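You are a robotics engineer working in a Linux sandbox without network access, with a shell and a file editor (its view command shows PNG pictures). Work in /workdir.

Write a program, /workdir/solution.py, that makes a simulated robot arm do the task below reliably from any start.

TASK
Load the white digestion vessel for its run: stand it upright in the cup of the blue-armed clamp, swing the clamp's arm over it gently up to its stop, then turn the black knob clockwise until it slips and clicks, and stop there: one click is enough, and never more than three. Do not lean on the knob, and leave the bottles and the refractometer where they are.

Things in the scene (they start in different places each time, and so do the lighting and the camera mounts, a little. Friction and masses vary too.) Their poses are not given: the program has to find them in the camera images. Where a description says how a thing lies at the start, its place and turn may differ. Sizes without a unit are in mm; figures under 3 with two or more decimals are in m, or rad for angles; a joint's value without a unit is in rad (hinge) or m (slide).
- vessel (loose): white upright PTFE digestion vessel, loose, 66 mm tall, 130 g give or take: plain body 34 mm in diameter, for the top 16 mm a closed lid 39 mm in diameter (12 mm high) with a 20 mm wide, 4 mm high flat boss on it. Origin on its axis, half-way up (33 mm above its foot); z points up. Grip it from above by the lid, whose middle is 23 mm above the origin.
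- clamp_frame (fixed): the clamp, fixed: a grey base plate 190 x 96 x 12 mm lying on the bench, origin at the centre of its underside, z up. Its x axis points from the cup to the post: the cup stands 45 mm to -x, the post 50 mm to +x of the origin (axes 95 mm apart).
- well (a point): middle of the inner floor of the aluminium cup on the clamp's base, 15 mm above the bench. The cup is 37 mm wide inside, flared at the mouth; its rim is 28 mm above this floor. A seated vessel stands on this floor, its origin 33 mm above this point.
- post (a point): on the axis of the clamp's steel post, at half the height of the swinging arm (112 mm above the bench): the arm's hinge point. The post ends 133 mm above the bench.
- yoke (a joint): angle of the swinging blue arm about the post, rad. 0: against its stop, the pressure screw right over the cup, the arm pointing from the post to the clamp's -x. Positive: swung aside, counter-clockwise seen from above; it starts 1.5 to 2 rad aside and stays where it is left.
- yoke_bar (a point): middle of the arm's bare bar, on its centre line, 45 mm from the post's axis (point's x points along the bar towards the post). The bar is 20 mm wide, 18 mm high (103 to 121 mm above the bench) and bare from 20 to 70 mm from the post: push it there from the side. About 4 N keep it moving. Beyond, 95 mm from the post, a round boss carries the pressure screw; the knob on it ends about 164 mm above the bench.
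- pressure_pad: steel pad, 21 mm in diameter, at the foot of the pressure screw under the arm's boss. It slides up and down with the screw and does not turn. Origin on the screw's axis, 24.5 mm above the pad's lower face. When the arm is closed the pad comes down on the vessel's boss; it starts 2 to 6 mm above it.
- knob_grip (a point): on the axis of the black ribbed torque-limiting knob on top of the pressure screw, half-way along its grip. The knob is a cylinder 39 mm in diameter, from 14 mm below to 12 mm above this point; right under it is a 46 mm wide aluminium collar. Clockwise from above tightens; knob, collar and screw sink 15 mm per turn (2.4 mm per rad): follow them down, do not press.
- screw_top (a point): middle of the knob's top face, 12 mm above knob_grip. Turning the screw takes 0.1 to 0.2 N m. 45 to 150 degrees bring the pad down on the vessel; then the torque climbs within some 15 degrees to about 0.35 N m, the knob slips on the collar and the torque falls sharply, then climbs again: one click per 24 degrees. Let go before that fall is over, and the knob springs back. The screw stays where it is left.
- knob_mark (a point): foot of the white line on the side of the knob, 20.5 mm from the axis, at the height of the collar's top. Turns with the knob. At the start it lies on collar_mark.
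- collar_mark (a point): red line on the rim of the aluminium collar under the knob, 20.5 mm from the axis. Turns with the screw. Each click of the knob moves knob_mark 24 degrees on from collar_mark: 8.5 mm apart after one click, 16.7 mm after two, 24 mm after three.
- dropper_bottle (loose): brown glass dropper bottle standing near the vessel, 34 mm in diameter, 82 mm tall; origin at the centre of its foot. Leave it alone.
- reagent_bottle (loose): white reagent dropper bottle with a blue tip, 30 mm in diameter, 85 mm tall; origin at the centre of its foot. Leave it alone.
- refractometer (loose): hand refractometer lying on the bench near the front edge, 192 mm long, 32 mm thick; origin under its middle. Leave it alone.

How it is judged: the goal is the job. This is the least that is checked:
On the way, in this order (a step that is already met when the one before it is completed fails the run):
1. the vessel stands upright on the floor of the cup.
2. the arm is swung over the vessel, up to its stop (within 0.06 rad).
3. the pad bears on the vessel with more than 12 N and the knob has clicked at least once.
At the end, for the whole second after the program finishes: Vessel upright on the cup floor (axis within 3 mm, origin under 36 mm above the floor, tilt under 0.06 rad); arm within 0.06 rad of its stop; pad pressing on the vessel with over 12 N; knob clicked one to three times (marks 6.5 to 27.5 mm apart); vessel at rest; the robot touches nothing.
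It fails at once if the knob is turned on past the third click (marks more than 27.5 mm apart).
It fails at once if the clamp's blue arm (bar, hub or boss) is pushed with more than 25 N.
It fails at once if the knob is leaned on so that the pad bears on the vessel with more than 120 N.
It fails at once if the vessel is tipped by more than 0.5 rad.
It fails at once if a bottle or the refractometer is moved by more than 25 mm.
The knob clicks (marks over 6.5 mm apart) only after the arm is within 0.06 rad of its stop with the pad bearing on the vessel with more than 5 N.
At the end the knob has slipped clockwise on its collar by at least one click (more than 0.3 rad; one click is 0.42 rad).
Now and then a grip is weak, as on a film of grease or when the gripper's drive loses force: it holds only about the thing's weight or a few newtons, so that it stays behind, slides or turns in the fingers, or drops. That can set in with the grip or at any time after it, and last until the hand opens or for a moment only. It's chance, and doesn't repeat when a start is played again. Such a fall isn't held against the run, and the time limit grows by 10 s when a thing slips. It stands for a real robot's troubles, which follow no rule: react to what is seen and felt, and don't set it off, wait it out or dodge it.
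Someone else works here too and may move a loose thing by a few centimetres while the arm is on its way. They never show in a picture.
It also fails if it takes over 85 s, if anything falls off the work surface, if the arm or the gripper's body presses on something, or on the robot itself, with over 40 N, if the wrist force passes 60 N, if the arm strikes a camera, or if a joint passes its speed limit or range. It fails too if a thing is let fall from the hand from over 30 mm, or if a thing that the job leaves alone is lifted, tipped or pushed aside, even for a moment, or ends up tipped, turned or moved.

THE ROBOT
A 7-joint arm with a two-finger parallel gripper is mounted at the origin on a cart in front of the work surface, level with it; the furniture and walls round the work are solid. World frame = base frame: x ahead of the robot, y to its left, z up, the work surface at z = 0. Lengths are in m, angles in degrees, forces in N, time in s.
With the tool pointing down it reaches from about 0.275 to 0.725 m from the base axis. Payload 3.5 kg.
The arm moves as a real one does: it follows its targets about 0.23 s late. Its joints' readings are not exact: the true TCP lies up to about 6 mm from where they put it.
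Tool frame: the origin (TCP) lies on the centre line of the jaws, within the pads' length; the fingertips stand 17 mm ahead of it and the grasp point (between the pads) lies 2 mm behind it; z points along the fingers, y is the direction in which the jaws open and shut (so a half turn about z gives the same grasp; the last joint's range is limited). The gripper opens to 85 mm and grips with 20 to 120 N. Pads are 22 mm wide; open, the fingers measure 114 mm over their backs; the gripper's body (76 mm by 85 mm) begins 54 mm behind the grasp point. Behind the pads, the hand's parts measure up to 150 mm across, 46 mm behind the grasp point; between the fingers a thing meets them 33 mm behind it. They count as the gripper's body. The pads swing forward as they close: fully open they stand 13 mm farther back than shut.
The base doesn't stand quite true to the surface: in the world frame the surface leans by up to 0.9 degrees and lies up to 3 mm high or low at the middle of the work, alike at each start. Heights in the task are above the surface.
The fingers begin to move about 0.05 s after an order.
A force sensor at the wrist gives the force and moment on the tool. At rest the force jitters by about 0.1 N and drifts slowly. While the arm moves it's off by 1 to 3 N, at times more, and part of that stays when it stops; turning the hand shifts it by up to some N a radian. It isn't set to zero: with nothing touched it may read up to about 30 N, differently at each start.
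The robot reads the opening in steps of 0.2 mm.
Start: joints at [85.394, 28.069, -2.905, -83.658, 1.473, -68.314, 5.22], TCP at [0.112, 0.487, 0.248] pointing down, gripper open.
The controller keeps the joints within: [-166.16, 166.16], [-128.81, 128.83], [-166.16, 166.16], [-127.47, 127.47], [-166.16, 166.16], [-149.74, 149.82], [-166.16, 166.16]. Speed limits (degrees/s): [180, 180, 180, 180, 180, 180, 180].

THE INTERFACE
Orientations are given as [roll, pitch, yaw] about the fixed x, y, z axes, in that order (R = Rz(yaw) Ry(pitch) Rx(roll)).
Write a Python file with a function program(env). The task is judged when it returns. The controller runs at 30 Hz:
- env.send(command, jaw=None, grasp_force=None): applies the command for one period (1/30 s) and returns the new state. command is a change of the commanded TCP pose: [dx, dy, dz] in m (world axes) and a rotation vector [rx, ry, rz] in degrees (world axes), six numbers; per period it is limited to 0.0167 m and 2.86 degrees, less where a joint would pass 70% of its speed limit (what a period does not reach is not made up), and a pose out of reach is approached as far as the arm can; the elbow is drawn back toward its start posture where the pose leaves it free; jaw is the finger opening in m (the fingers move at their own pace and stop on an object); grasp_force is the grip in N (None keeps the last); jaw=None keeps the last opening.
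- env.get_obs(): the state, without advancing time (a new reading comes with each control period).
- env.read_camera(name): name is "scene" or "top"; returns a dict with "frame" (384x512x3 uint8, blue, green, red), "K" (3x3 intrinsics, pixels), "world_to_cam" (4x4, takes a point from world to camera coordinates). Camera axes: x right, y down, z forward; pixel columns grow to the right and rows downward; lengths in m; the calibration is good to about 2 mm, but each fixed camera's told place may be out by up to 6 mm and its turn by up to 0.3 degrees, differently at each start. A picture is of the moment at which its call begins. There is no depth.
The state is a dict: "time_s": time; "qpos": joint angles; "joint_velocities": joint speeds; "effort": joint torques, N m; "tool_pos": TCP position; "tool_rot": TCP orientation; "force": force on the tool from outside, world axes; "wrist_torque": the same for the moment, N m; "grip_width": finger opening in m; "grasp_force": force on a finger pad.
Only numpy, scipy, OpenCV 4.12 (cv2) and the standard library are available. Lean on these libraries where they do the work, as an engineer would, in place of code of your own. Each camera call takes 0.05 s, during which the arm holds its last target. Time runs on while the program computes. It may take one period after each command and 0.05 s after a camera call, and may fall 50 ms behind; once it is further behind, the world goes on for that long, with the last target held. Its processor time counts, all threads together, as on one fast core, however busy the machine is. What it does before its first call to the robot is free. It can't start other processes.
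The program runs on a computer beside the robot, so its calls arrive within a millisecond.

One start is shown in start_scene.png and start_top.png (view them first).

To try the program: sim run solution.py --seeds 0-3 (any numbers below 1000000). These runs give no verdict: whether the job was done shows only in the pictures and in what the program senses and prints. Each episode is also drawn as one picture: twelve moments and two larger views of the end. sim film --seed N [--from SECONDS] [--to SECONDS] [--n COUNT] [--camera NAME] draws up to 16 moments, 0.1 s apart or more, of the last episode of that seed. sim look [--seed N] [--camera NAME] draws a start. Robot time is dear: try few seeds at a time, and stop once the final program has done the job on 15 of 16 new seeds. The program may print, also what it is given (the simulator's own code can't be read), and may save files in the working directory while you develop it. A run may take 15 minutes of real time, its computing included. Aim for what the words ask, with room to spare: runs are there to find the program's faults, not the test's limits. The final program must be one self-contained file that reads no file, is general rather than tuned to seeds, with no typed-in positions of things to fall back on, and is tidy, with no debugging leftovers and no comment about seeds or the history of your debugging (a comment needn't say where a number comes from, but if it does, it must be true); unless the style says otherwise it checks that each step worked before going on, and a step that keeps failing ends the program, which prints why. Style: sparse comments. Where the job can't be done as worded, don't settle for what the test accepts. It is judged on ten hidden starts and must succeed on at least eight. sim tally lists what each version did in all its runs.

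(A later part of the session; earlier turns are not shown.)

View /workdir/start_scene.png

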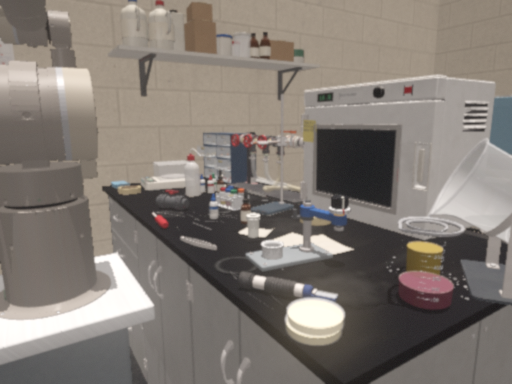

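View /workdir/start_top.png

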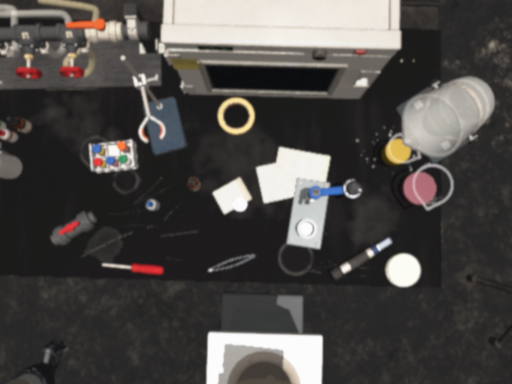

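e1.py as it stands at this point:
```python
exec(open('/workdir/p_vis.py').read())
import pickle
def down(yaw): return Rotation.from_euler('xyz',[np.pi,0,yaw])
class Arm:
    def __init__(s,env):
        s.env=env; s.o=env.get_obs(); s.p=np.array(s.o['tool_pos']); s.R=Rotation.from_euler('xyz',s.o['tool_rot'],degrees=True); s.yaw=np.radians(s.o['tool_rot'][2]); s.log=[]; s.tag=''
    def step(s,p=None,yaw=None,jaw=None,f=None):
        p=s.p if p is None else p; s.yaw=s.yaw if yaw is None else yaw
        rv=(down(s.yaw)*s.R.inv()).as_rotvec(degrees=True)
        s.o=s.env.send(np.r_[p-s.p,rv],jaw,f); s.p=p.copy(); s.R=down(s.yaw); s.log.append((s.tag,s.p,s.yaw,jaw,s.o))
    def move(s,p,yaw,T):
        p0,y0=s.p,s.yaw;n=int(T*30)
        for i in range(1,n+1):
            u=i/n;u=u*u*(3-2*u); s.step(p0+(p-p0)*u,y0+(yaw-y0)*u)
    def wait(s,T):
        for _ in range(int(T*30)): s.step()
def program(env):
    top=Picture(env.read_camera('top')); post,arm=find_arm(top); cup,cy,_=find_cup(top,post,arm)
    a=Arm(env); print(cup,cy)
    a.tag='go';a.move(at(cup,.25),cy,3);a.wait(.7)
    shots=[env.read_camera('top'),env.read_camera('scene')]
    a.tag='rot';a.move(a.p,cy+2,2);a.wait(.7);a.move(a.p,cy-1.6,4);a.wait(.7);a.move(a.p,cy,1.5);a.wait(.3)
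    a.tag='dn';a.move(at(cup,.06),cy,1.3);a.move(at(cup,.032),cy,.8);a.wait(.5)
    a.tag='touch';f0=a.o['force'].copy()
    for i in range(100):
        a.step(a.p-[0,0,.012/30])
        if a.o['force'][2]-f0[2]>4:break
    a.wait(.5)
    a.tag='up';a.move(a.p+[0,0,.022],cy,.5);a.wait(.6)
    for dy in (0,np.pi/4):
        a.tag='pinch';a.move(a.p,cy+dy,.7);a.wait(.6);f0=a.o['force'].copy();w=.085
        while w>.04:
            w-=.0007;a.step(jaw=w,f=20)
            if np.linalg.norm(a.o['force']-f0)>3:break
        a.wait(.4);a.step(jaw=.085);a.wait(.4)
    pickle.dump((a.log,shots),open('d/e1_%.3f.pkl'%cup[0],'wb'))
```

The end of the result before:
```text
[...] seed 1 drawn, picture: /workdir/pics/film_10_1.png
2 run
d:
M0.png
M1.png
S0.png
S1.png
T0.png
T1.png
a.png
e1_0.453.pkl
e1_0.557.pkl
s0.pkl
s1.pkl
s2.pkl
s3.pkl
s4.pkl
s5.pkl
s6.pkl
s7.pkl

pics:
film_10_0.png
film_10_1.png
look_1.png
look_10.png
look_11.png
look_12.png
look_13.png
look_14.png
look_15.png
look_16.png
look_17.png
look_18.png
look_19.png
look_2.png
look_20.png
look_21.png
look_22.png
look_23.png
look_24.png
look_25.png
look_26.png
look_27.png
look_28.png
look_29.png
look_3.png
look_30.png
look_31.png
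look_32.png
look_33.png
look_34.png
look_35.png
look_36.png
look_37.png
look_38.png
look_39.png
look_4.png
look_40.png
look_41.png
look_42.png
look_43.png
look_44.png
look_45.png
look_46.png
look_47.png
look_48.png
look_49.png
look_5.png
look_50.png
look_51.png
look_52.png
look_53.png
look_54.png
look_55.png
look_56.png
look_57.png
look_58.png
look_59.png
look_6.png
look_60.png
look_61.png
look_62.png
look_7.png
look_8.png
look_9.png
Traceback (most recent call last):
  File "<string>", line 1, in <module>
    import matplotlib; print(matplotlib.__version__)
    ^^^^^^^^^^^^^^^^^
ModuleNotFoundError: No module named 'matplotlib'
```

```bash
cd /workdir; rm pics/look_*; cat > plot.py <<'E'
import cv2,numpy as np
def plot(t,panels,tags=None,out='d/p.png',W=1800,H=190):
    im=np.full((H*len(panels)+20,W,3),255,np.uint8); X=(60+(t-t[0])/(t[-1]-t[0])*(W-70))
    for k,(name,Y) in enumerate(panels):
        Y=np.asarray(Y,float).reshape(len(t),-1); lo,hi=np.nanmin(Y),np.nanmax(Y)+1e-9
        f=lambda y:k*H+H-10-(y-lo)/(hi-lo)*(H-25)
        st=10**np.floor(np.log10((hi-lo)/3)); st*=[m for m in(1,2,5,10) if (hi-lo)/(st*m)<8][0]
        for v in np.arange(np.ceil(lo/st)*st,hi,st):
            cv2.line(im,(60,int(f(v))),(W,int(f(v))),(225,)*3); cv2.putText(im,'%.3g'%v,(2,int(f(v))+4),0,.4,(0,0,0))
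        for j in range(Y.shape[1]): cv2.polylines(im,[np.c_[X,f(Y[:,j])].astype(np.int32)],False,[(0,0,220),(0,150,0),(220,0,0),(0,0,0)][j%4],1,cv2.LINE_AA)
        cv2.putText(im,name,(70,k*H+14),0,.5,(120,0,120))
    for s in range(int(np.ceil(t[0])),int(t[-1])+1):
        x=int(np.interp(s,t,X)); cv2.putText(im,str(s),(x-5,im.shape[0]-4),0,.4,(0,0,0))
    if tags:
        for i in range(len(t)):
            if i==0 or tags[i]!=tags[i-1]: cv2.line(im,(int(X[i]),0),(int(X[i]),im.shape[0]-20),(190,190,120)); cv2.putText(im,tags[i],(int(X[i])+2,30+12*(i%4)),0,.4,(0,100,150))
    cv2.imwrite(out,im)
E
python3 - <<'E'
import pickle
from plot import *
log,_=pickle.load(open('d/e1_0.453.pkl','rb'))
g=lambda k:np.array([l[4][k] for l in log]); t=g('time_s'); P=np.array([l[1] for l in log])
plot(t,[('err mm',np.clip(1e3*(g('tool_pos')-P),-10,10)),('q7,yaw',np.c_[g('qpos')[:,6],g('tool_rot')[:,2]]),('F',g('force')-g('force')[0]),('M',g('wrist_torque')-g('wrist_torque')[0]),('w',g('grip_width')*1e3),('z',g('tool_pos')[:,2])],[l[0] for l in log])
E
```

View /workdir/d/p.png

View /workdir/pics/film_10_0.png

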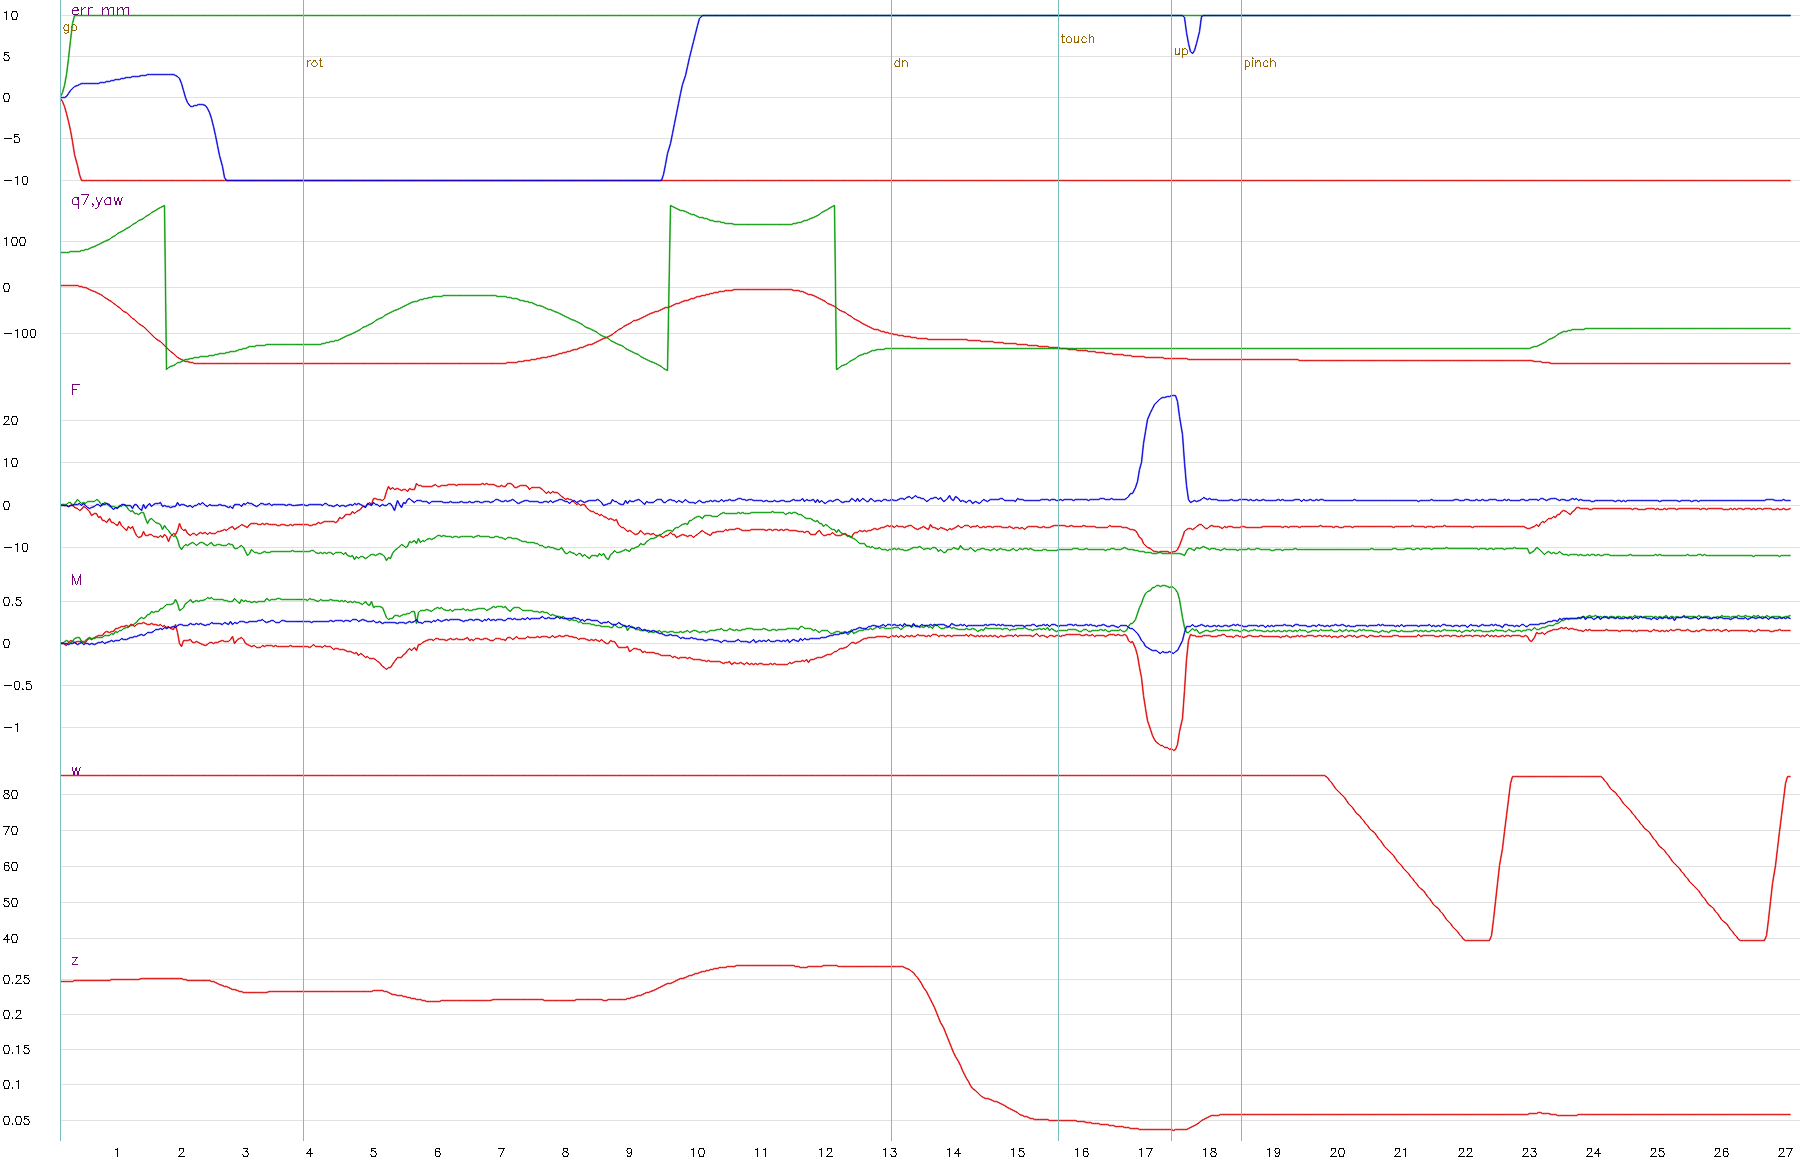

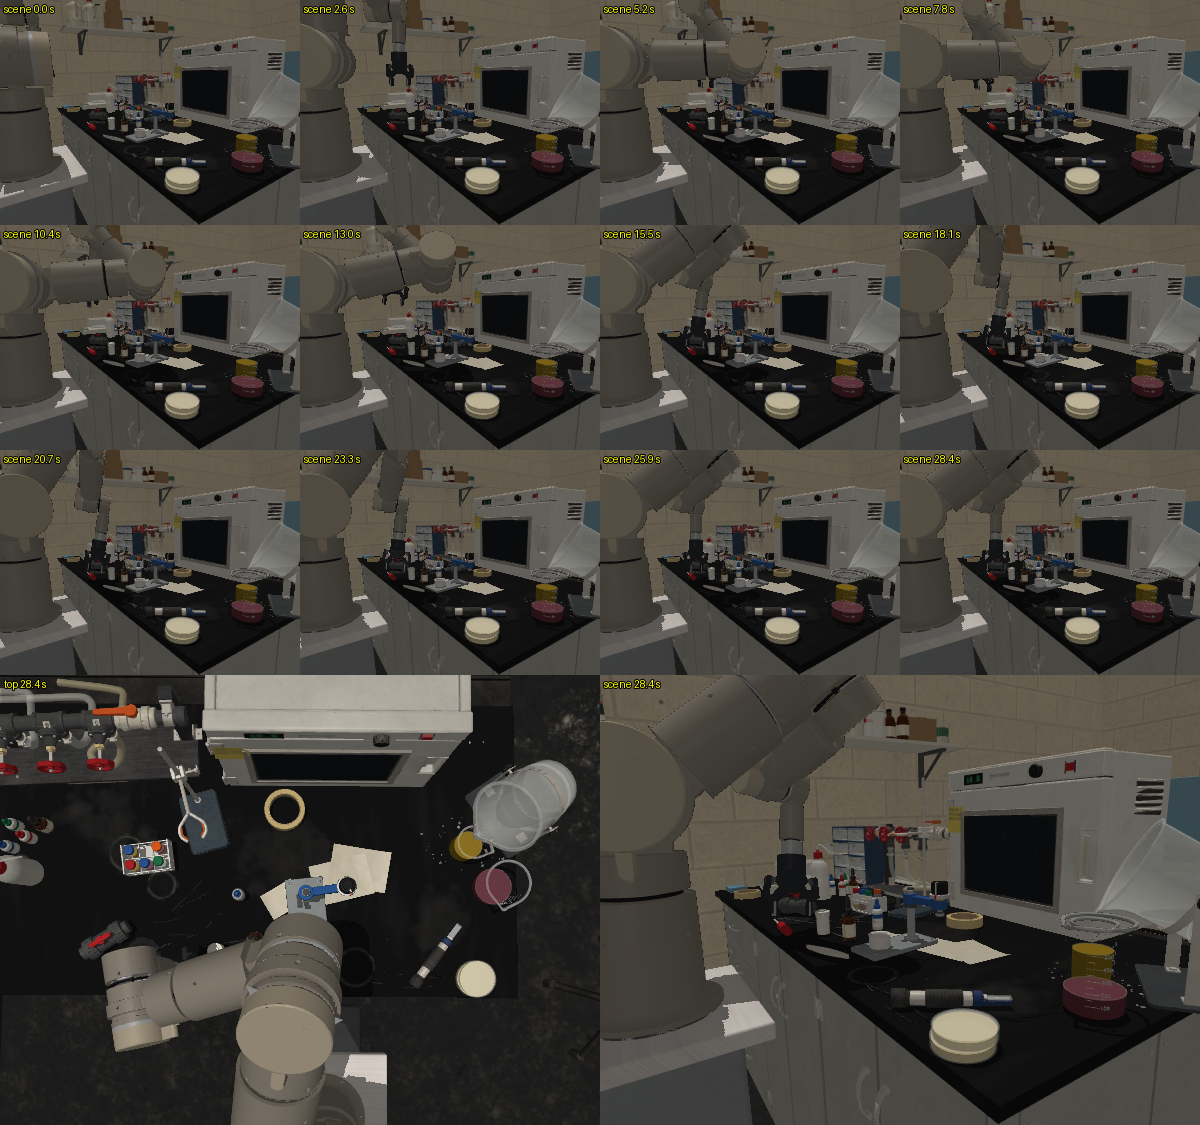

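```bash
cd /workdir; sed -i 's/a=Arm(env); print/cy=wrap(cy); a=Arm(env); print/; s/cy+2,2)/cy+2,2.3)/; s/cy,1.5)/cy,1.8)/' e1.py; sim run e1.py --seeds 0; cat > pl1.py <<'E'
import pickle,sys
from plot import *
log,sh=pickle.load(open(sys.argv[1],'rb'))
g=lambda k:np.array([l[4][k] for l in log]); t=g('time_s'); P=np.array([l[1] for l in log])
plot(t,[('err mm',np.clip(1e3*(g('tool_pos')-P),-6,6)),('q7,yaw',np.c_[g('qpos')[:,6],g('tool_rot')[:,2]]),('F',g('force')-g('force')[0]),('M',g('wrist_torque')-g('wrist_torque')[0]),('w',np.c_[g('grip_width')*1e3,g('grasp_force')]),('rp',np.c_[g('tool_rot')[:,0]%360-180,g('tool_rot')[:,1]])],[l[0] for l in log])
cv2.imwrite('d/a.png',np.hstack([s['frame'] for s in sh]))
np.set_printoptions(precision=2,suppress=True,linewidth=150)
for l in log:
  o=l[4]
  if l[0] in('touch',) or (l[0]=='pinch' and o['grip_width']<.072): print(l[0],'%.2f'%o['time_s'],l[1]*1e3,o['tool_pos']*1e3,o['force'],o['wrist_torque'],l[3] and round(l[3]*1e3,1),round(o['grip_width']*1e3,1),round(o['grasp_force'],1))
E
python3 pl1.py d/e1_0.453.pkl
```

View /workdir/d/p.png

View /workdir/d/a.png

```text
seed 0: ran (27.35 s)
  peaks (forces smoothed over 0.04 s; joint_speed as a share of its limit): {'wrist_N': 47.58, 'joint_speed': 0.4}
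  printed:
    [0.45259933 0.03722429] 0.10107203773617712
seed 0 drawn, picture: /workdir/pics/film_11_0.png
1 run
touch 16.28 [452.6   37.22  31.6 ] [453.04  39.66  34.08] [ 14.15  13.08 -30.26] [ 0.15 -0.44 -0.12] None 85.3 0.0
touch 16.32 [452.6   37.22  31.2 ] [453.29  39.71  34.12] [ 14.15  13.13 -30.11] [ 0.14 -0.44 -0.11] None 85.3 0.0
touch 16.35 [452.6   37.22  30.8 ] [453.51  39.77  34.15] [ 14.15  13.   -30.  ] [ 0.15 -0.43 -0.11] None 85.3 0.0
touch 16.38 [452.6   37.22  30.4 ] [453.68  39.81  34.14] [ 14.06  13.   -29.96] [ 0.14 -0.44 -0.1 ] None 85.3 0.0
touch 16.42 [452.6   37.22  30.  ] [453.73  39.82  34.06] [ 14.14  12.82 -29.99] [ 0.14 -0.44 -0.11] None 85.3 0.0
touch 16.45 [452.6   37.22  29.6 ] [453.72  39.83  33.89] [ 14.02  12.99 -30.12] [ 0.15 -0.44 -0.13] None 85.3 0.0
touch 16.48 [452.6   37.22  29.2 ] [453.74  39.83  33.64] [ 14.32  12.98 -30.18] [ 0.15 -0.44 -0.12] None 85.3 0.0
touch 16.52 [452.6   37.22  28.8 ] [453.79  39.84  33.33] [ 14.21  13.23 -29.97] [ 0.15 -0.43 -0.12] None 85.3 0.0
touch 16.55 [452.6   37.22  28.4 ] [453.82  39.85  33.  ] [ 14.2   13.22 -30.12] [ 0.16 -0.44 -0.12] None 85.3 0.0
touch 16.58 [452.6   37.22  28.  ] [453.82  39.85  32.64] [ 14.25  13.07 -30.16] [ 0.15 -0.43 -0.13] None 85.3 0.0
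touch 16.62 [452.6   37.22  27.6 ] [453.81  39.85  32.26] [ 14.23  12.98 -30.19] [ 0.15 -0.44 -0.13] None 85.3 0.0
touch 16.65 [452.6   37.22  27.2 ] [453.82  39.86  31.89] [ 14.2   13.11 -30.12] [ 0.14 -0.43 -0.11] None 85.3 0.0
touch 16.68 [452.6   37.22  26.8 ] [453.84  39.86  31.5 ] [ 14.    13.16 -30.27] [ 0.15 -0.44 -0.11] None 85.3 0.0
touch 16.72 [452.6   37.22  26.4 ] [453.86  39.86  31.12] [ 14.14  13.38 -30.18] [ 0.16 -0.44 -0.11] None 85.3 0.0
touch 16.75 [452.6   37.22  26.  ] [453.87  39.86  30.74] [ 14.08  13.22 -30.14] [ 0.16 -0.45 -0.11] None 85.3 0.0
touch 16.78 [452.6   37.22  25.6 ] [453.89  39.86  30.36] [ 14.16  13.04 -30.21] [ 0.13 -0.43 -0.12] None 85.3 0.0
touch 16.82 [452.6   37.22  25.2 ] [453.9   39.86  29.97] [ 14.38  13.11 -30.2 ] [ 0.15 -0.43 -0.12] None 85.3 0.0
touch 16.85 [452.6   37.22  24.8 ] [453.92  39.87  29.58] [ 14.31  13.07 -30.04] [ 0.15 -0.43 -0.11] None 85.3 0.0
touch 16.88 [452.6   37.22  24.4 ] [453.93  39.87  29.19] [ 14.58  12.88 -30.05] [ 0.15 -0.45 -0.12] None 85.3 0.0
touch 16.92 [452.6   37.22  24.  ] [453.94  39.87  28.8 ] [ 14.38  12.9  -30.17] [ 0.14 -0.44 -0.12] None 85.3 0.0
touch 16.95 [452.6   37.22  23.6 ] [453.95  39.88  28.41] [ 14.38  12.71 -30.18] [ 0.13 -0.45 -0.11] None 85.3 0.0
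touch 16.98 [452.6   37.22  23.2 ] [453.95  39.88  28.02] [ 14.49  12.91 -29.99] [ 0.14 -0.45 -0.13] None 85.3 0.0
touch 17.02 [452.6   37.22  22.8 ] [453.96  39.88  27.62] [ 14.33  12.88 -30.03] [ 0.14 -0.43 -0.12] None 85.3 0.0
touch 17.05 [452.6   37.22  22.4 ] [453.97  39.88  27.23] [ 14.43  12.79 -29.93] [ 0.14 -0.45 -0.12] None 85.3 0.0
touch 17.08 [452.6   37.22  22.  ] [453.97  39.88  26.83] [ 14.4   12.91 -29.7 ] [ 0.15 -0.44 -0.11] None 85.3 0.0
touch 17.12 [452.6   37.22  21.6 ] [453.97  39.88  26.43] [ 14.37  13.08 -29.76] [ 0.14 -0.45 -0.12] None 85.3 0.0
touch 17.15 [452.6   37.22  21.2 ] [453.98  39.88  26.04] [ 14.11  12.98 -29.94] [ 0.13 -0.44 -0.12] None 85.3 0.0
touch 17.18 [452.6   37.22  20.8 ] [453.98  39.88  25.64] [ 14.15  13.04 -30.08] [ 0.14 -0.44 -0.11] None 85.3 0.0
touch 17.22 [452.6   37.22  20.4 ] [453.99  39.88  25.24] [ 14.3   12.95 -30.2 ] [ 0.14 -0.43 -0.1 ] None 85.3 0.0
touch 17.25 [452.6   37.22  20.  ] [453.99  39.89  24.84] [ 14.01  12.97 -30.06] [ 0.15 -0.43 -0.12] None 85.3 0.0
touch 17.28 [452.6   37.22  19.6 ] [453.99  39.89  24.44] [ 14.29  13.04 -30.09] [ 0.14 -0.44 -0.13] None 85.3 0.0
touch 17.32 [452.6   37.22  19.2 ] [453.99  39.88  24.04] [ 14.27  12.89 -30.16] [ 0.15 -0.43 -0.11] None 85.3 0.0
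touch 17.35 [452.6   37.22  18.8 ] [453.99  39.89  23.65] [ 14.31  12.85 -30.31] [ 0.14 -0.43 -0.11] None 85.3 0.0
touch 17.38 [452.6   37.22  18.4 ] [453.99  39.89  23.25] [ 14.39  12.73 -30.24] [ 0.15 -0.44 -0.11] None 85.3 0.0
touch 17.42 [452.6   37.22  18.  ] [453.99  39.89  22.85] [ 14.18  12.8  -30.46] [ 0.13 -0.44 -0.1 ] None 85.3 0.0
touch 17.45 [452.6   37.22  17.6 ] [454.    39.89  22.45] [ 14.11  12.75 -30.24] [ 0.15 -0.43 -0.11] None 85.3 0.0
touch 17.48 [452.6   37.22  17.2 ] [454.    39.89  22.05] [ 14.27  12.79 -30.47] [ 0.13 -0.43 -0.13] None 85.3 0.0
touch 17.52 [452.6   37.22  16.8 ] [454.    39.89  21.65] [ 14.2   12.88 -30.45] [ 0.13 -0.44 -0.11] None 85.3 0.0
touch 17.55 [452.6   37.22  16.4 ] [454.    39.89  21.25] [ 14.25  12.91 -30.54] [ 0.14 -0.44 -0.12] None 85.3 0.0
touch 17.58 [452.6   37.22  16.  ] [454.    39.89  20.85] [ 14.15  12.89 -30.43] [ 0.13 -0.44 -0.11] None 85.3 0.0
touch 17.62 [452.6   37.22  15.6 ] [454.    39.89  20.45] [ 14.2   12.99 -30.5 ] [ 0.15 -0.42 -0.1 ] None 85.3 0.0
touch 17.65 [452.6   37.22  15.2 ] [454.    39.89  20.05] [ 14.14  12.9  -30.6 ] [ 0.15 -0.42 -0.11] None 85.3 0.0
touch 17.68 [452.6   37.22  14.8 ] [454.    39.89  19.65] [ 13.84  13.04 -30.35] [ 0.14 -0.44 -0.1 ] None 85.3 0.0
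touch 17.72 [452.6   37.22  14.4 ] [454.    39.89  19.25] [ 13.8   13.31 -30.34] [ 0.15 -0.44 -0.11] None 85.3 0.0
touch 17.75 [452.6   37.22  14.  ] [454.    39.89  18.85] [ 14.03  13.07 -30.31] [ 0.15 -0.44 -0.12] None 85.3 0.0
touch 17.78 [452.6   37.22  13.6 ] [454.    39.89  18.45] [ 14.05  13.06 -30.16] [ 0.14 -0.42 -0.1 ] None 85.3 0.0
touch 17.82 [452.6   37.22  13.2 ] [454.    39.89  18.05] [ 14.07  13.01 -30.12] [ 0.15 -0.45 -0.12] None 85.3 0.0
touch 17.85 [452.6   37.22  12.8 ] [454.    39.89  17.65] [ 14.19  13.32 -30.39] [ 0.14 -0.43 -0.12] None 85.3 0.0
touch 17.88 [452.6   37.22  12.4 ] [454.    39.89  17.25] [ 14.21  13.22 -30.25] [ 0.15 -0.45 -0.12] None 85.3 0.0
touch 17.92 [452.6   37.22  12.  ] [454.01  39.87  16.87] [ 13.6   14.59 -22.23] [ 0.03 -0.41 -0.11] None 85.3 4.3
touch 17.95 [452.6   37.22  12.  ] [454.09  39.88  16.86] [ 11.03  15.03 -18.86] [-0.    0.17 -0.26] None 85.3 5.5
touch 17.98 [452.6   37.22  12.  ] [454.11  39.86  16.78] [ 9.63 16.67 -9.29] [-0.1   0.33 -0.3 ] None 85.3 10.5
touch 18.02 [452.6   37.22  12.  ] [454.15  39.84  16.73] [ 8.11 18.47 -1.96] [-0.06  0.6  -0.36] None 85.3 14.2
touch 18.05 [452.6   37.22  12.  ] [454.17  39.84  16.7 ] [ 7.33 18.82  0.81] [-0.09  0.78 -0.41] None 85.3 15.4
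touch 18.08 [452.6   37.22  12.  ] [454.2   39.84  16.67] [ 6.14 19.4   5.38] [-0.22  1.03 -0.47] None 85.3 17.8
touch 18.12 [452.6   37.22  12.  ] [454.21  39.83  16.66] [ 5.68 20.02  7.42] [-0.19  1.11 -0.47] None 85.3 18.7
touch 18.15 [452.6   37.22  12.  ] [454.22  39.83  16.64] [ 5.05 20.31 10.23] [-0.24  1.24 -0.51] None 85.3 20.2
touch 18.18 [452.6   37.22  12.  ] [454.23  39.83  16.63] [ 4.76 20.38 10.89] [-0.24  1.29 -0.51] None 85.3 20.5
touch 18.22 [452.6   37.22  12.  ] [454.24  39.83  16.62] [ 4.34 20.57 12.35] [-0.26  1.36 -0.54] None 85.3 21.2
touch 18.25 [452.6   37.22  12.  ] [454.24  39.83  16.61] [ 4.06 20.68 13.04] [-0.27  1.38 -0.55] None 85.3 21.5
touch 18.28 [452.6   37.22  12.  ] [454.24  39.83  16.61] [ 4.08 20.84 13.55] [-0.28  1.42 -0.54] None 85.3 21.9
touch 18.32 [452.6   37.22  12.  ] [454.25  39.83  16.61] [ 3.83 20.75 14.11] [-0.3   1.45 -0.55] None 85.3 22.1
touch 18.35 [452.6   37.22  12.  ] [454.25  39.83  16.6 ] [ 3.66 20.89 14.4 ] [-0.3   1.49 -0.57] None 85.3 22.3
touch 18.38 [452.6   37.22  12.  ] [454.26  39.83  16.6 ] [ 3.63 21.17 14.8 ] [-0.3   1.52 -0.56] None 85.3 22.5
touch 18.42 [452.6   37.22  12.  ] [454.26  39.83  16.6 ] [ 3.39 21.01 15.02] [-0.31  1.54 -0.56] None 85.3 22.6
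pinch 21.48 [452.6   37.22  34.  ] [453.99  39.87  36.21] [ 14.37  13.17 -30.27] [ 0.16 -0.45 -0.1 ] 71.0 71.9 0.0
pinch 21.52 [452.6   37.22  34.  ] [453.99  39.87  36.22] [ 14.36  13.11 -30.14] [ 0.15 -0.44 -0.12] 70.3 71.2 0.0
pinch 21.55 [452.6   37.22  34.  ] [453.99  39.87  36.21] [ 14.19  13.29 -30.32] [ 0.16 -0.44 -0.12] 69.6 70.5 0.0
pinch 21.58 [452.6   37.22  34.  ] [453.99  39.87  36.21] [ 14.31  13.19 -30.38] [ 0.15 -0.45 -0.12] 68.9 69.9 0.0
pinch 21.62 [452.6   37.22  34.  ] [453.99  39.87  36.21] [ 14.36  13.22 -30.31] [ 0.15 -0.44 -0.12] 68.2 69.2 0.0
pinch 21.65 [452.6   37.22  34.  ] [453.99  39.87  36.21] [ 14.41  13.31 -30.28] [ 0.15 -0.45 -0.12] 67.5 68.4 0.0
pinch 21.68 [452.6   37.22  34.  ] [453.99  39.87  36.21] [ 14.41  13.21 -30.41] [ 0.15 -0.43 -0.1 ] 66.8 67.7 0.0
pinch 21.72 [452.6   37.22  34.  ] [453.99  39.86  36.21] [ 14.52  12.94 -29.93] [ 0.08 -0.43 -0.1 ] 66.1 67.1 0.2
pinch 21.75 [452.6   37.22  34.  ] [454.01  39.74  36.25] [ 14.4   12.27 -29.  ] [-0.15 -0.46 -0.11] 65.4 66.4 0.7
pinch 21.78 [452.6   37.22  34.  ] [454.05  39.51  36.34] [ 14.53  11.2  -27.84] [-0.35 -0.45 -0.12] 64.7 65.7 1.1
pinch 21.82 [452.6   37.22  34.  ] [454.1   39.24  36.43] [ 14.6   10.43 -27.09] [-0.51 -0.45 -0.11] None 64.9 1.5
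pinch 21.85 [452.6   37.22  34.  ] [454.12  39.07  36.48] [ 14.56  10.62 -27.59] [-0.4  -0.45 -0.12] None 64.7 1.2
pinch 21.88 [452.6   37.22  34.  ] [454.12  39.09  36.46] [ 14.42  10.5  -27.34] [-0.44 -0.45 -0.11] None 64.7 1.3
pinch 21.92 [452.6   37.22  34.  ] [454.11  39.14  36.46] [ 14.33  10.24 -27.07] [-0.54 -0.46 -0.12] None 64.7 1.6
pinch 21.95 [452.6   37.22  34.  ] [454.13  39.12  36.49] [ 14.29  10.28 -27.48] [-0.49 -0.44 -0.13] None 64.7 1.5
pinch 21.98 [452.6   37.22  34.  ] [454.12  39.12  36.47] [ 14.36  10.25 -27.3 ] [-0.5  -0.47 -0.11] None 64.7 1.5
pinch 22.02 [452.6   37.22  34.  ] [454.12  39.16  36.46] [ 14.52   9.95 -27.09] [-0.59 -0.48 -0.12] None 64.7 1.7
pinch 22.05 [452.6   37.22  34.  ] [454.13  39.18  36.48] [ 14.33   9.71 -26.99] [-0.61 -0.45 -0.12] None 64.7 1.8
pinch 22.08 [452.6   37.22  34.  ] [454.13  39.2   36.49] [ 14.34   9.48 -26.95] [-0.65 -0.44 -0.14] None 64.7 1.8
pinch 22.12 [452.6   37.22  34.  ] [454.12  39.24  36.48] [ 14.44   9.05 -26.82] [-0.73 -0.45 -0.11] None 64.7 2.0
pinch 22.15 [452.6   37.22  34.  ] [454.11  39.25  36.45] [ 14.29   9.01 -26.5 ] [-0.8  -0.45 -0.12] None 64.7 2.1
pinch 22.18 [452.6   37.22  34.  ] [454.1   39.26  36.39] [ 14.46   8.85 -25.93] [-0.83 -0.48 -0.12] None 64.7 2.2
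pinch 22.22 [452.6   37.22  34.  ] [454.1   39.28  36.36] [ 14.49   8.6  -25.42] [-0.87 -0.46 -0.11] 85.0 64.7 2.3
pinch 22.25 [452.6   37.22  34.  ] [454.09  39.45  36.31] [ 14.32  11.37 -28.87] [-0.08 -0.45 -0.13] None 66.1 0.4
pinch 22.28 [452.6   37.22  34.  ] [453.95  40.15  36.05] [ 14.45  13.4  -30.21] [ 0.17 -0.44 -0.12] None 70.5 0.0
pinch 24.58 [452.6   37.22  34.  ] [453.99  39.9   36.2 ] [ 12.24  17.   -30.32] [ 0.31 -0.59 -0.2 ] 71.0 71.9 0.0
pinch 24.62 [452.6   37.22  34.  ] [453.99  39.89  36.2 ] [ 12.13  17.17 -30.35] [ 0.32 -0.58 -0.19] 70.3 71.2 0.0
pinch 24.65 [452.6   37.22  34.  ] [453.99  39.89  36.2 ] [ 12.02  17.04 -30.25] [ 0.31 -0.59 -0.2 ] 69.6 70.5 0.0
pinch 24.68 [452.6   37.22  34.  ] [453.99  39.89  36.2 ] [ 12.13  17.1  -30.31] [ 0.32 -0.57 -0.18] 68.9 69.9 0.0
pinch 24.72 [452.6   37.22  34.  ] [453.99  39.89  36.2 ] [ 12.06  17.01 -30.4 ] [ 0.31 -0.57 -0.19] 68.2 69.2 0.0
pinch 24.75 [452.6   37.22  34.  ] [453.98  39.89  36.2 ] [ 12.04  17.02 -30.3 ] [ 0.33 -0.58 -0.2 ] 67.5 68.4 0.0
pinch 24.78 [452.6   37.22  34.  ] [453.98  39.89  36.2 ] [ 11.98  17.04 -30.34] [ 0.32 -0.58 -0.18] 66.8 67.7 0.0
pinch 24.82 [452.6   37.22  34.  ] [453.98  39.89  36.2 ] [ 11.99  17.03 -30.33] [ 0.32 -0.58 -0.18] 66.1 67.1 0.0
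pinch 24.85 [452.6   37.22  34.  ] [453.98  39.89  36.2 ] [ 12.04  17.   -30.33] [ 0.32 -0.58 -0.18] 65.4 66.4 0.0
pinch 24.88 [452.6   37.22  34.  ] [453.98  39.89  36.2 ] [ 12.17  17.08 -30.19] [ 0.32 -0.58 -0.2 ] 64.7 65.6 0.0
pinch 24.92 [452.6   37.22  34.  ] [453.98  39.89  36.2 ] [ 12.07  17.03 -30.34] [ 0.31 -0.58 -0.2 ] 64.0 64.9 0.0
pinch 24.95 [452.6   37.22  34.  ] [453.98  39.89  36.2 ] [ 12.19  16.94 -30.4 ] [ 0.31 -0.57 -0.21] 63.3 64.2 0.0
pinch 24.98 [452.6   37.22  34.  ] [453.98  39.89  36.2 ] [ 12.1   17.05 -30.23] [ 0.33 -0.59 -0.19] 62.6 63.6 0.0
pinch 25.02 [452.6   37.22  34.  ] [453.98  39.89  36.19] [ 12.05  17.18 -30.19] [ 0.32 -0.58 -0.19] 61.9 62.9 0.0
pinch 25.05 [452.6   37.22  34.  ] [453.98  39.89  36.2 ] [ 12.19  17.   -30.32] [ 0.32 -0.59 -0.21] 61.2 62.1 0.0
pinch 25.08 [452.6   37.22  34.  ] [453.98  39.89  36.19] [ 12.01  17.12 -30.43] [ 0.31 -0.58 -0.19] 60.5 61.4 0.0
pinch 25.12 [452.6   37.22  34.  ] [453.98  39.89  36.2 ] [ 12.01  16.84 -30.2 ] [ 0.3  -0.6  -0.19] 59.8 60.8 0.0
pinch 25.15 [452.6   37.22  34.  ] [454.06  39.85  36.22] [ 12.53  16.25 -29.5 ] [ 0.14 -0.71 -0.18] 59.1 60.1 0.5
pinch 25.18 [452.6   37.22  34.  ] [454.27  39.72  36.32] [ 13.01  15.46 -28.75] [-0.02 -0.8  -0.18] 58.4 59.4 0.9
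pinch 25.22 [452.6   37.22  34.  ] [454.47  39.53  36.44] [ 13.63  14.92 -27.91] [-0.13 -0.92 -0.18] 57.7 58.6 1.2
pinch 25.25 [452.6   37.22  34.  ] [454.69  39.37  36.54] [ 14.29  14.   -27.23] [-0.27 -1.02 -0.18] None 57.9 1.7
pinch 25.28 [452.6   37.22  34.  ] [454.82  39.27  36.63] [ 13.89  14.49 -27.56] [-0.2  -0.95 -0.17] None 57.8 1.4
pinch 25.32 [452.6   37.22  34.  ] [454.78  39.26  36.62] [ 14.03  14.45 -27.42] [-0.23 -1.03 -0.2 ] None 57.8 1.6
pinch 25.35 [452.6   37.22  34.  ] [454.76  39.32  36.6 ] [ 14.08  13.99 -27.03] [-0.34 -1.06 -0.18] None 57.8 1.9
pinch 25.38 [452.6   37.22  34.  ] [454.74  39.32  36.6 ] [ 14.43  13.91 -26.93] [-0.36 -1.11 -0.18] None 57.8 2.0
pinch 25.42 [452.6   37.22  34.  ] [454.73  39.33  36.59] [ 14.67  13.81 -26.6 ] [-0.41 -1.14 -0.17] None 57.8 2.1
pinch 25.45 [452.6   37.22  34.  ] [454.71  39.35  36.56] [ 14.83  13.47 -26.17] [-0.48 -1.17 -0.16] None 57.8 2.3
pinch 25.48 [452.6   37.22  34.  ] [454.7   39.36  36.56] [ 14.91  13.34 -26.02] [-0.51 -1.2  -0.17] None 57.8 2.3
pinch 25.52 [452.6   37.22  34.  ] [454.68  39.37  36.56] [ 15.12  13.2  -25.94] [-0.54 -1.24 -0.16] None 57.8 2.5
pinch 25.55 [452.6   37.22  34.  ] [454.68  39.39  36.55] [ 15.22  12.74 -25.55] [-0.59 -1.28 -0.18] None 57.8 2.6
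pinch 25.58 [452.6   37.22  34.  ] [454.67  39.4   36.54] [ 15.46  12.82 -25.54] [-0.63 -1.29 -0.18] None 57.8 2.7
pinch 25.62 [452.6   37.22  34.  ] [454.67  39.4   36.54] [ 15.41  12.71 -25.51] [-0.63 -1.28 -0.17] None 57.8 2.7
pinch 25.65 [452.6   37.22  34.  ] [454.67  39.39  36.54] [ 15.36  12.73 -25.4 ] [-0.62 -1.29 -0.17] 85.0 57.8 2.7
pinch 25.68 [452.6   37.22  34.  ] [454.49  39.52  36.49] [ 13.21  15.59 -28.59] [ 0.09 -0.76 -0.2 ] None 59.1 0.4
pinch 25.72 [452.6   37.22  34.  ] [453.51  40.02  36.05] [ 11.13  17.15 -29.98] [ 0.31 -0.54 -0.18] None 63.6 0.0
pinch 25.75 [452.6   37.22  34.  ] [452.9   40.58  35.68] [ 11.28  17.62 -30.16] [ 0.37 -0.54 -0.19] None 68.2 0.0
```

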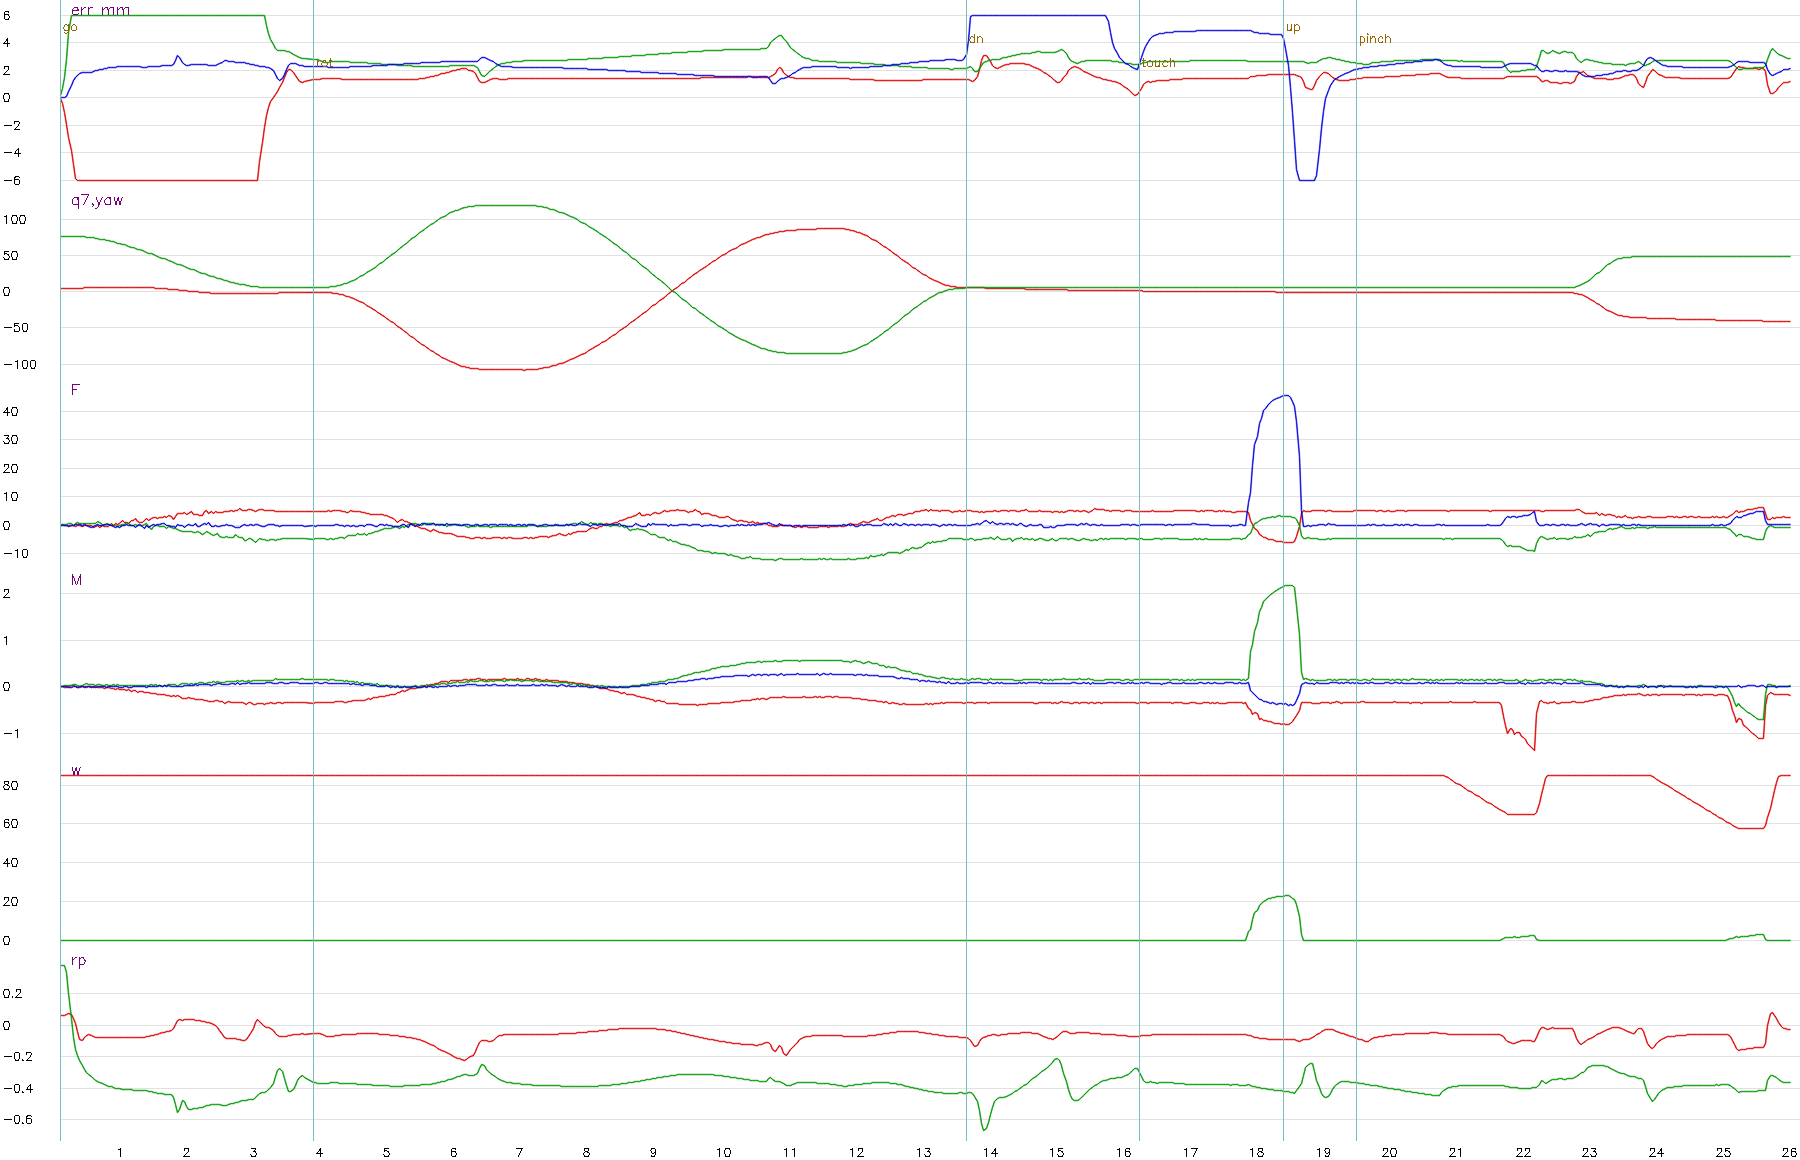

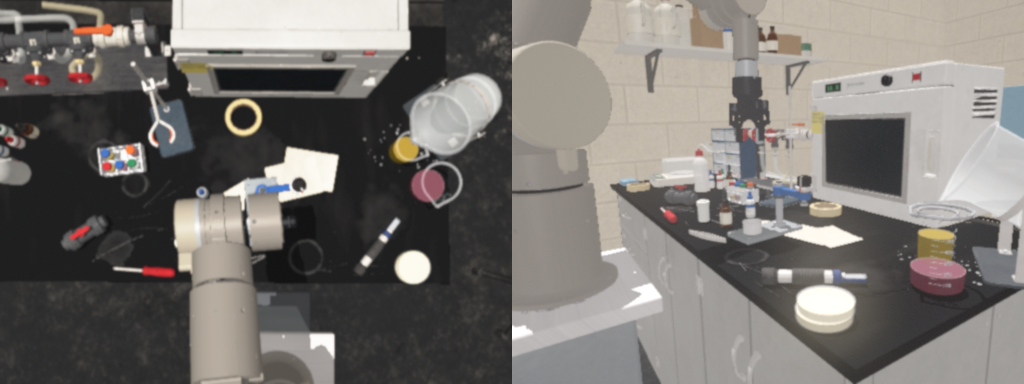

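```bash
cd /workdir; python3 - <<'E'
import pickle
from plot import *
log,sh=pickle.load(open('d/e1_0.453.pkl','rb'))
log=[l for l in log if l[4]['time_s']<17.5]
g=lambda k:np.array([l[4][k] for l in log]); t=g('time_s'); y=np.radians(g('tool_rot')[:,2])
W=np.c_[g('force'),g('wrist_torque')];A=np.c_[np.ones_like(y),np.cos(y),np.sin(y)]
c=np.linalg.lstsq(A,W,rcond=None)[0];print(c.round(3)); r=W-A@c;print(r.std(0))
plot(t,[('F',r[:,:3]),('Mxy',r[:,3:5]),('Mz',r[:,5]),('q',g('qpos'))],[l[0] for l in log])
E
```

View /workdir/d/p.png

```text
[[ 8.0690e+00  1.2161e+01 -3.0243e+01  4.0700e-01 -2.9000e-01 -5.9000e-02]
 [ 6.2050e+00  2.0600e-01 -1.5000e-02 -2.7400e-01 -1.2100e-01 -4.0000e-02]
 [-3.0200e-01  6.2340e+00 -1.0000e-02  1.2300e-01 -2.6600e-01 -1.3500e-01]]
[0.30532625 0.3046845  0.3180048  0.01277777 0.01173912 0.00791897]
```

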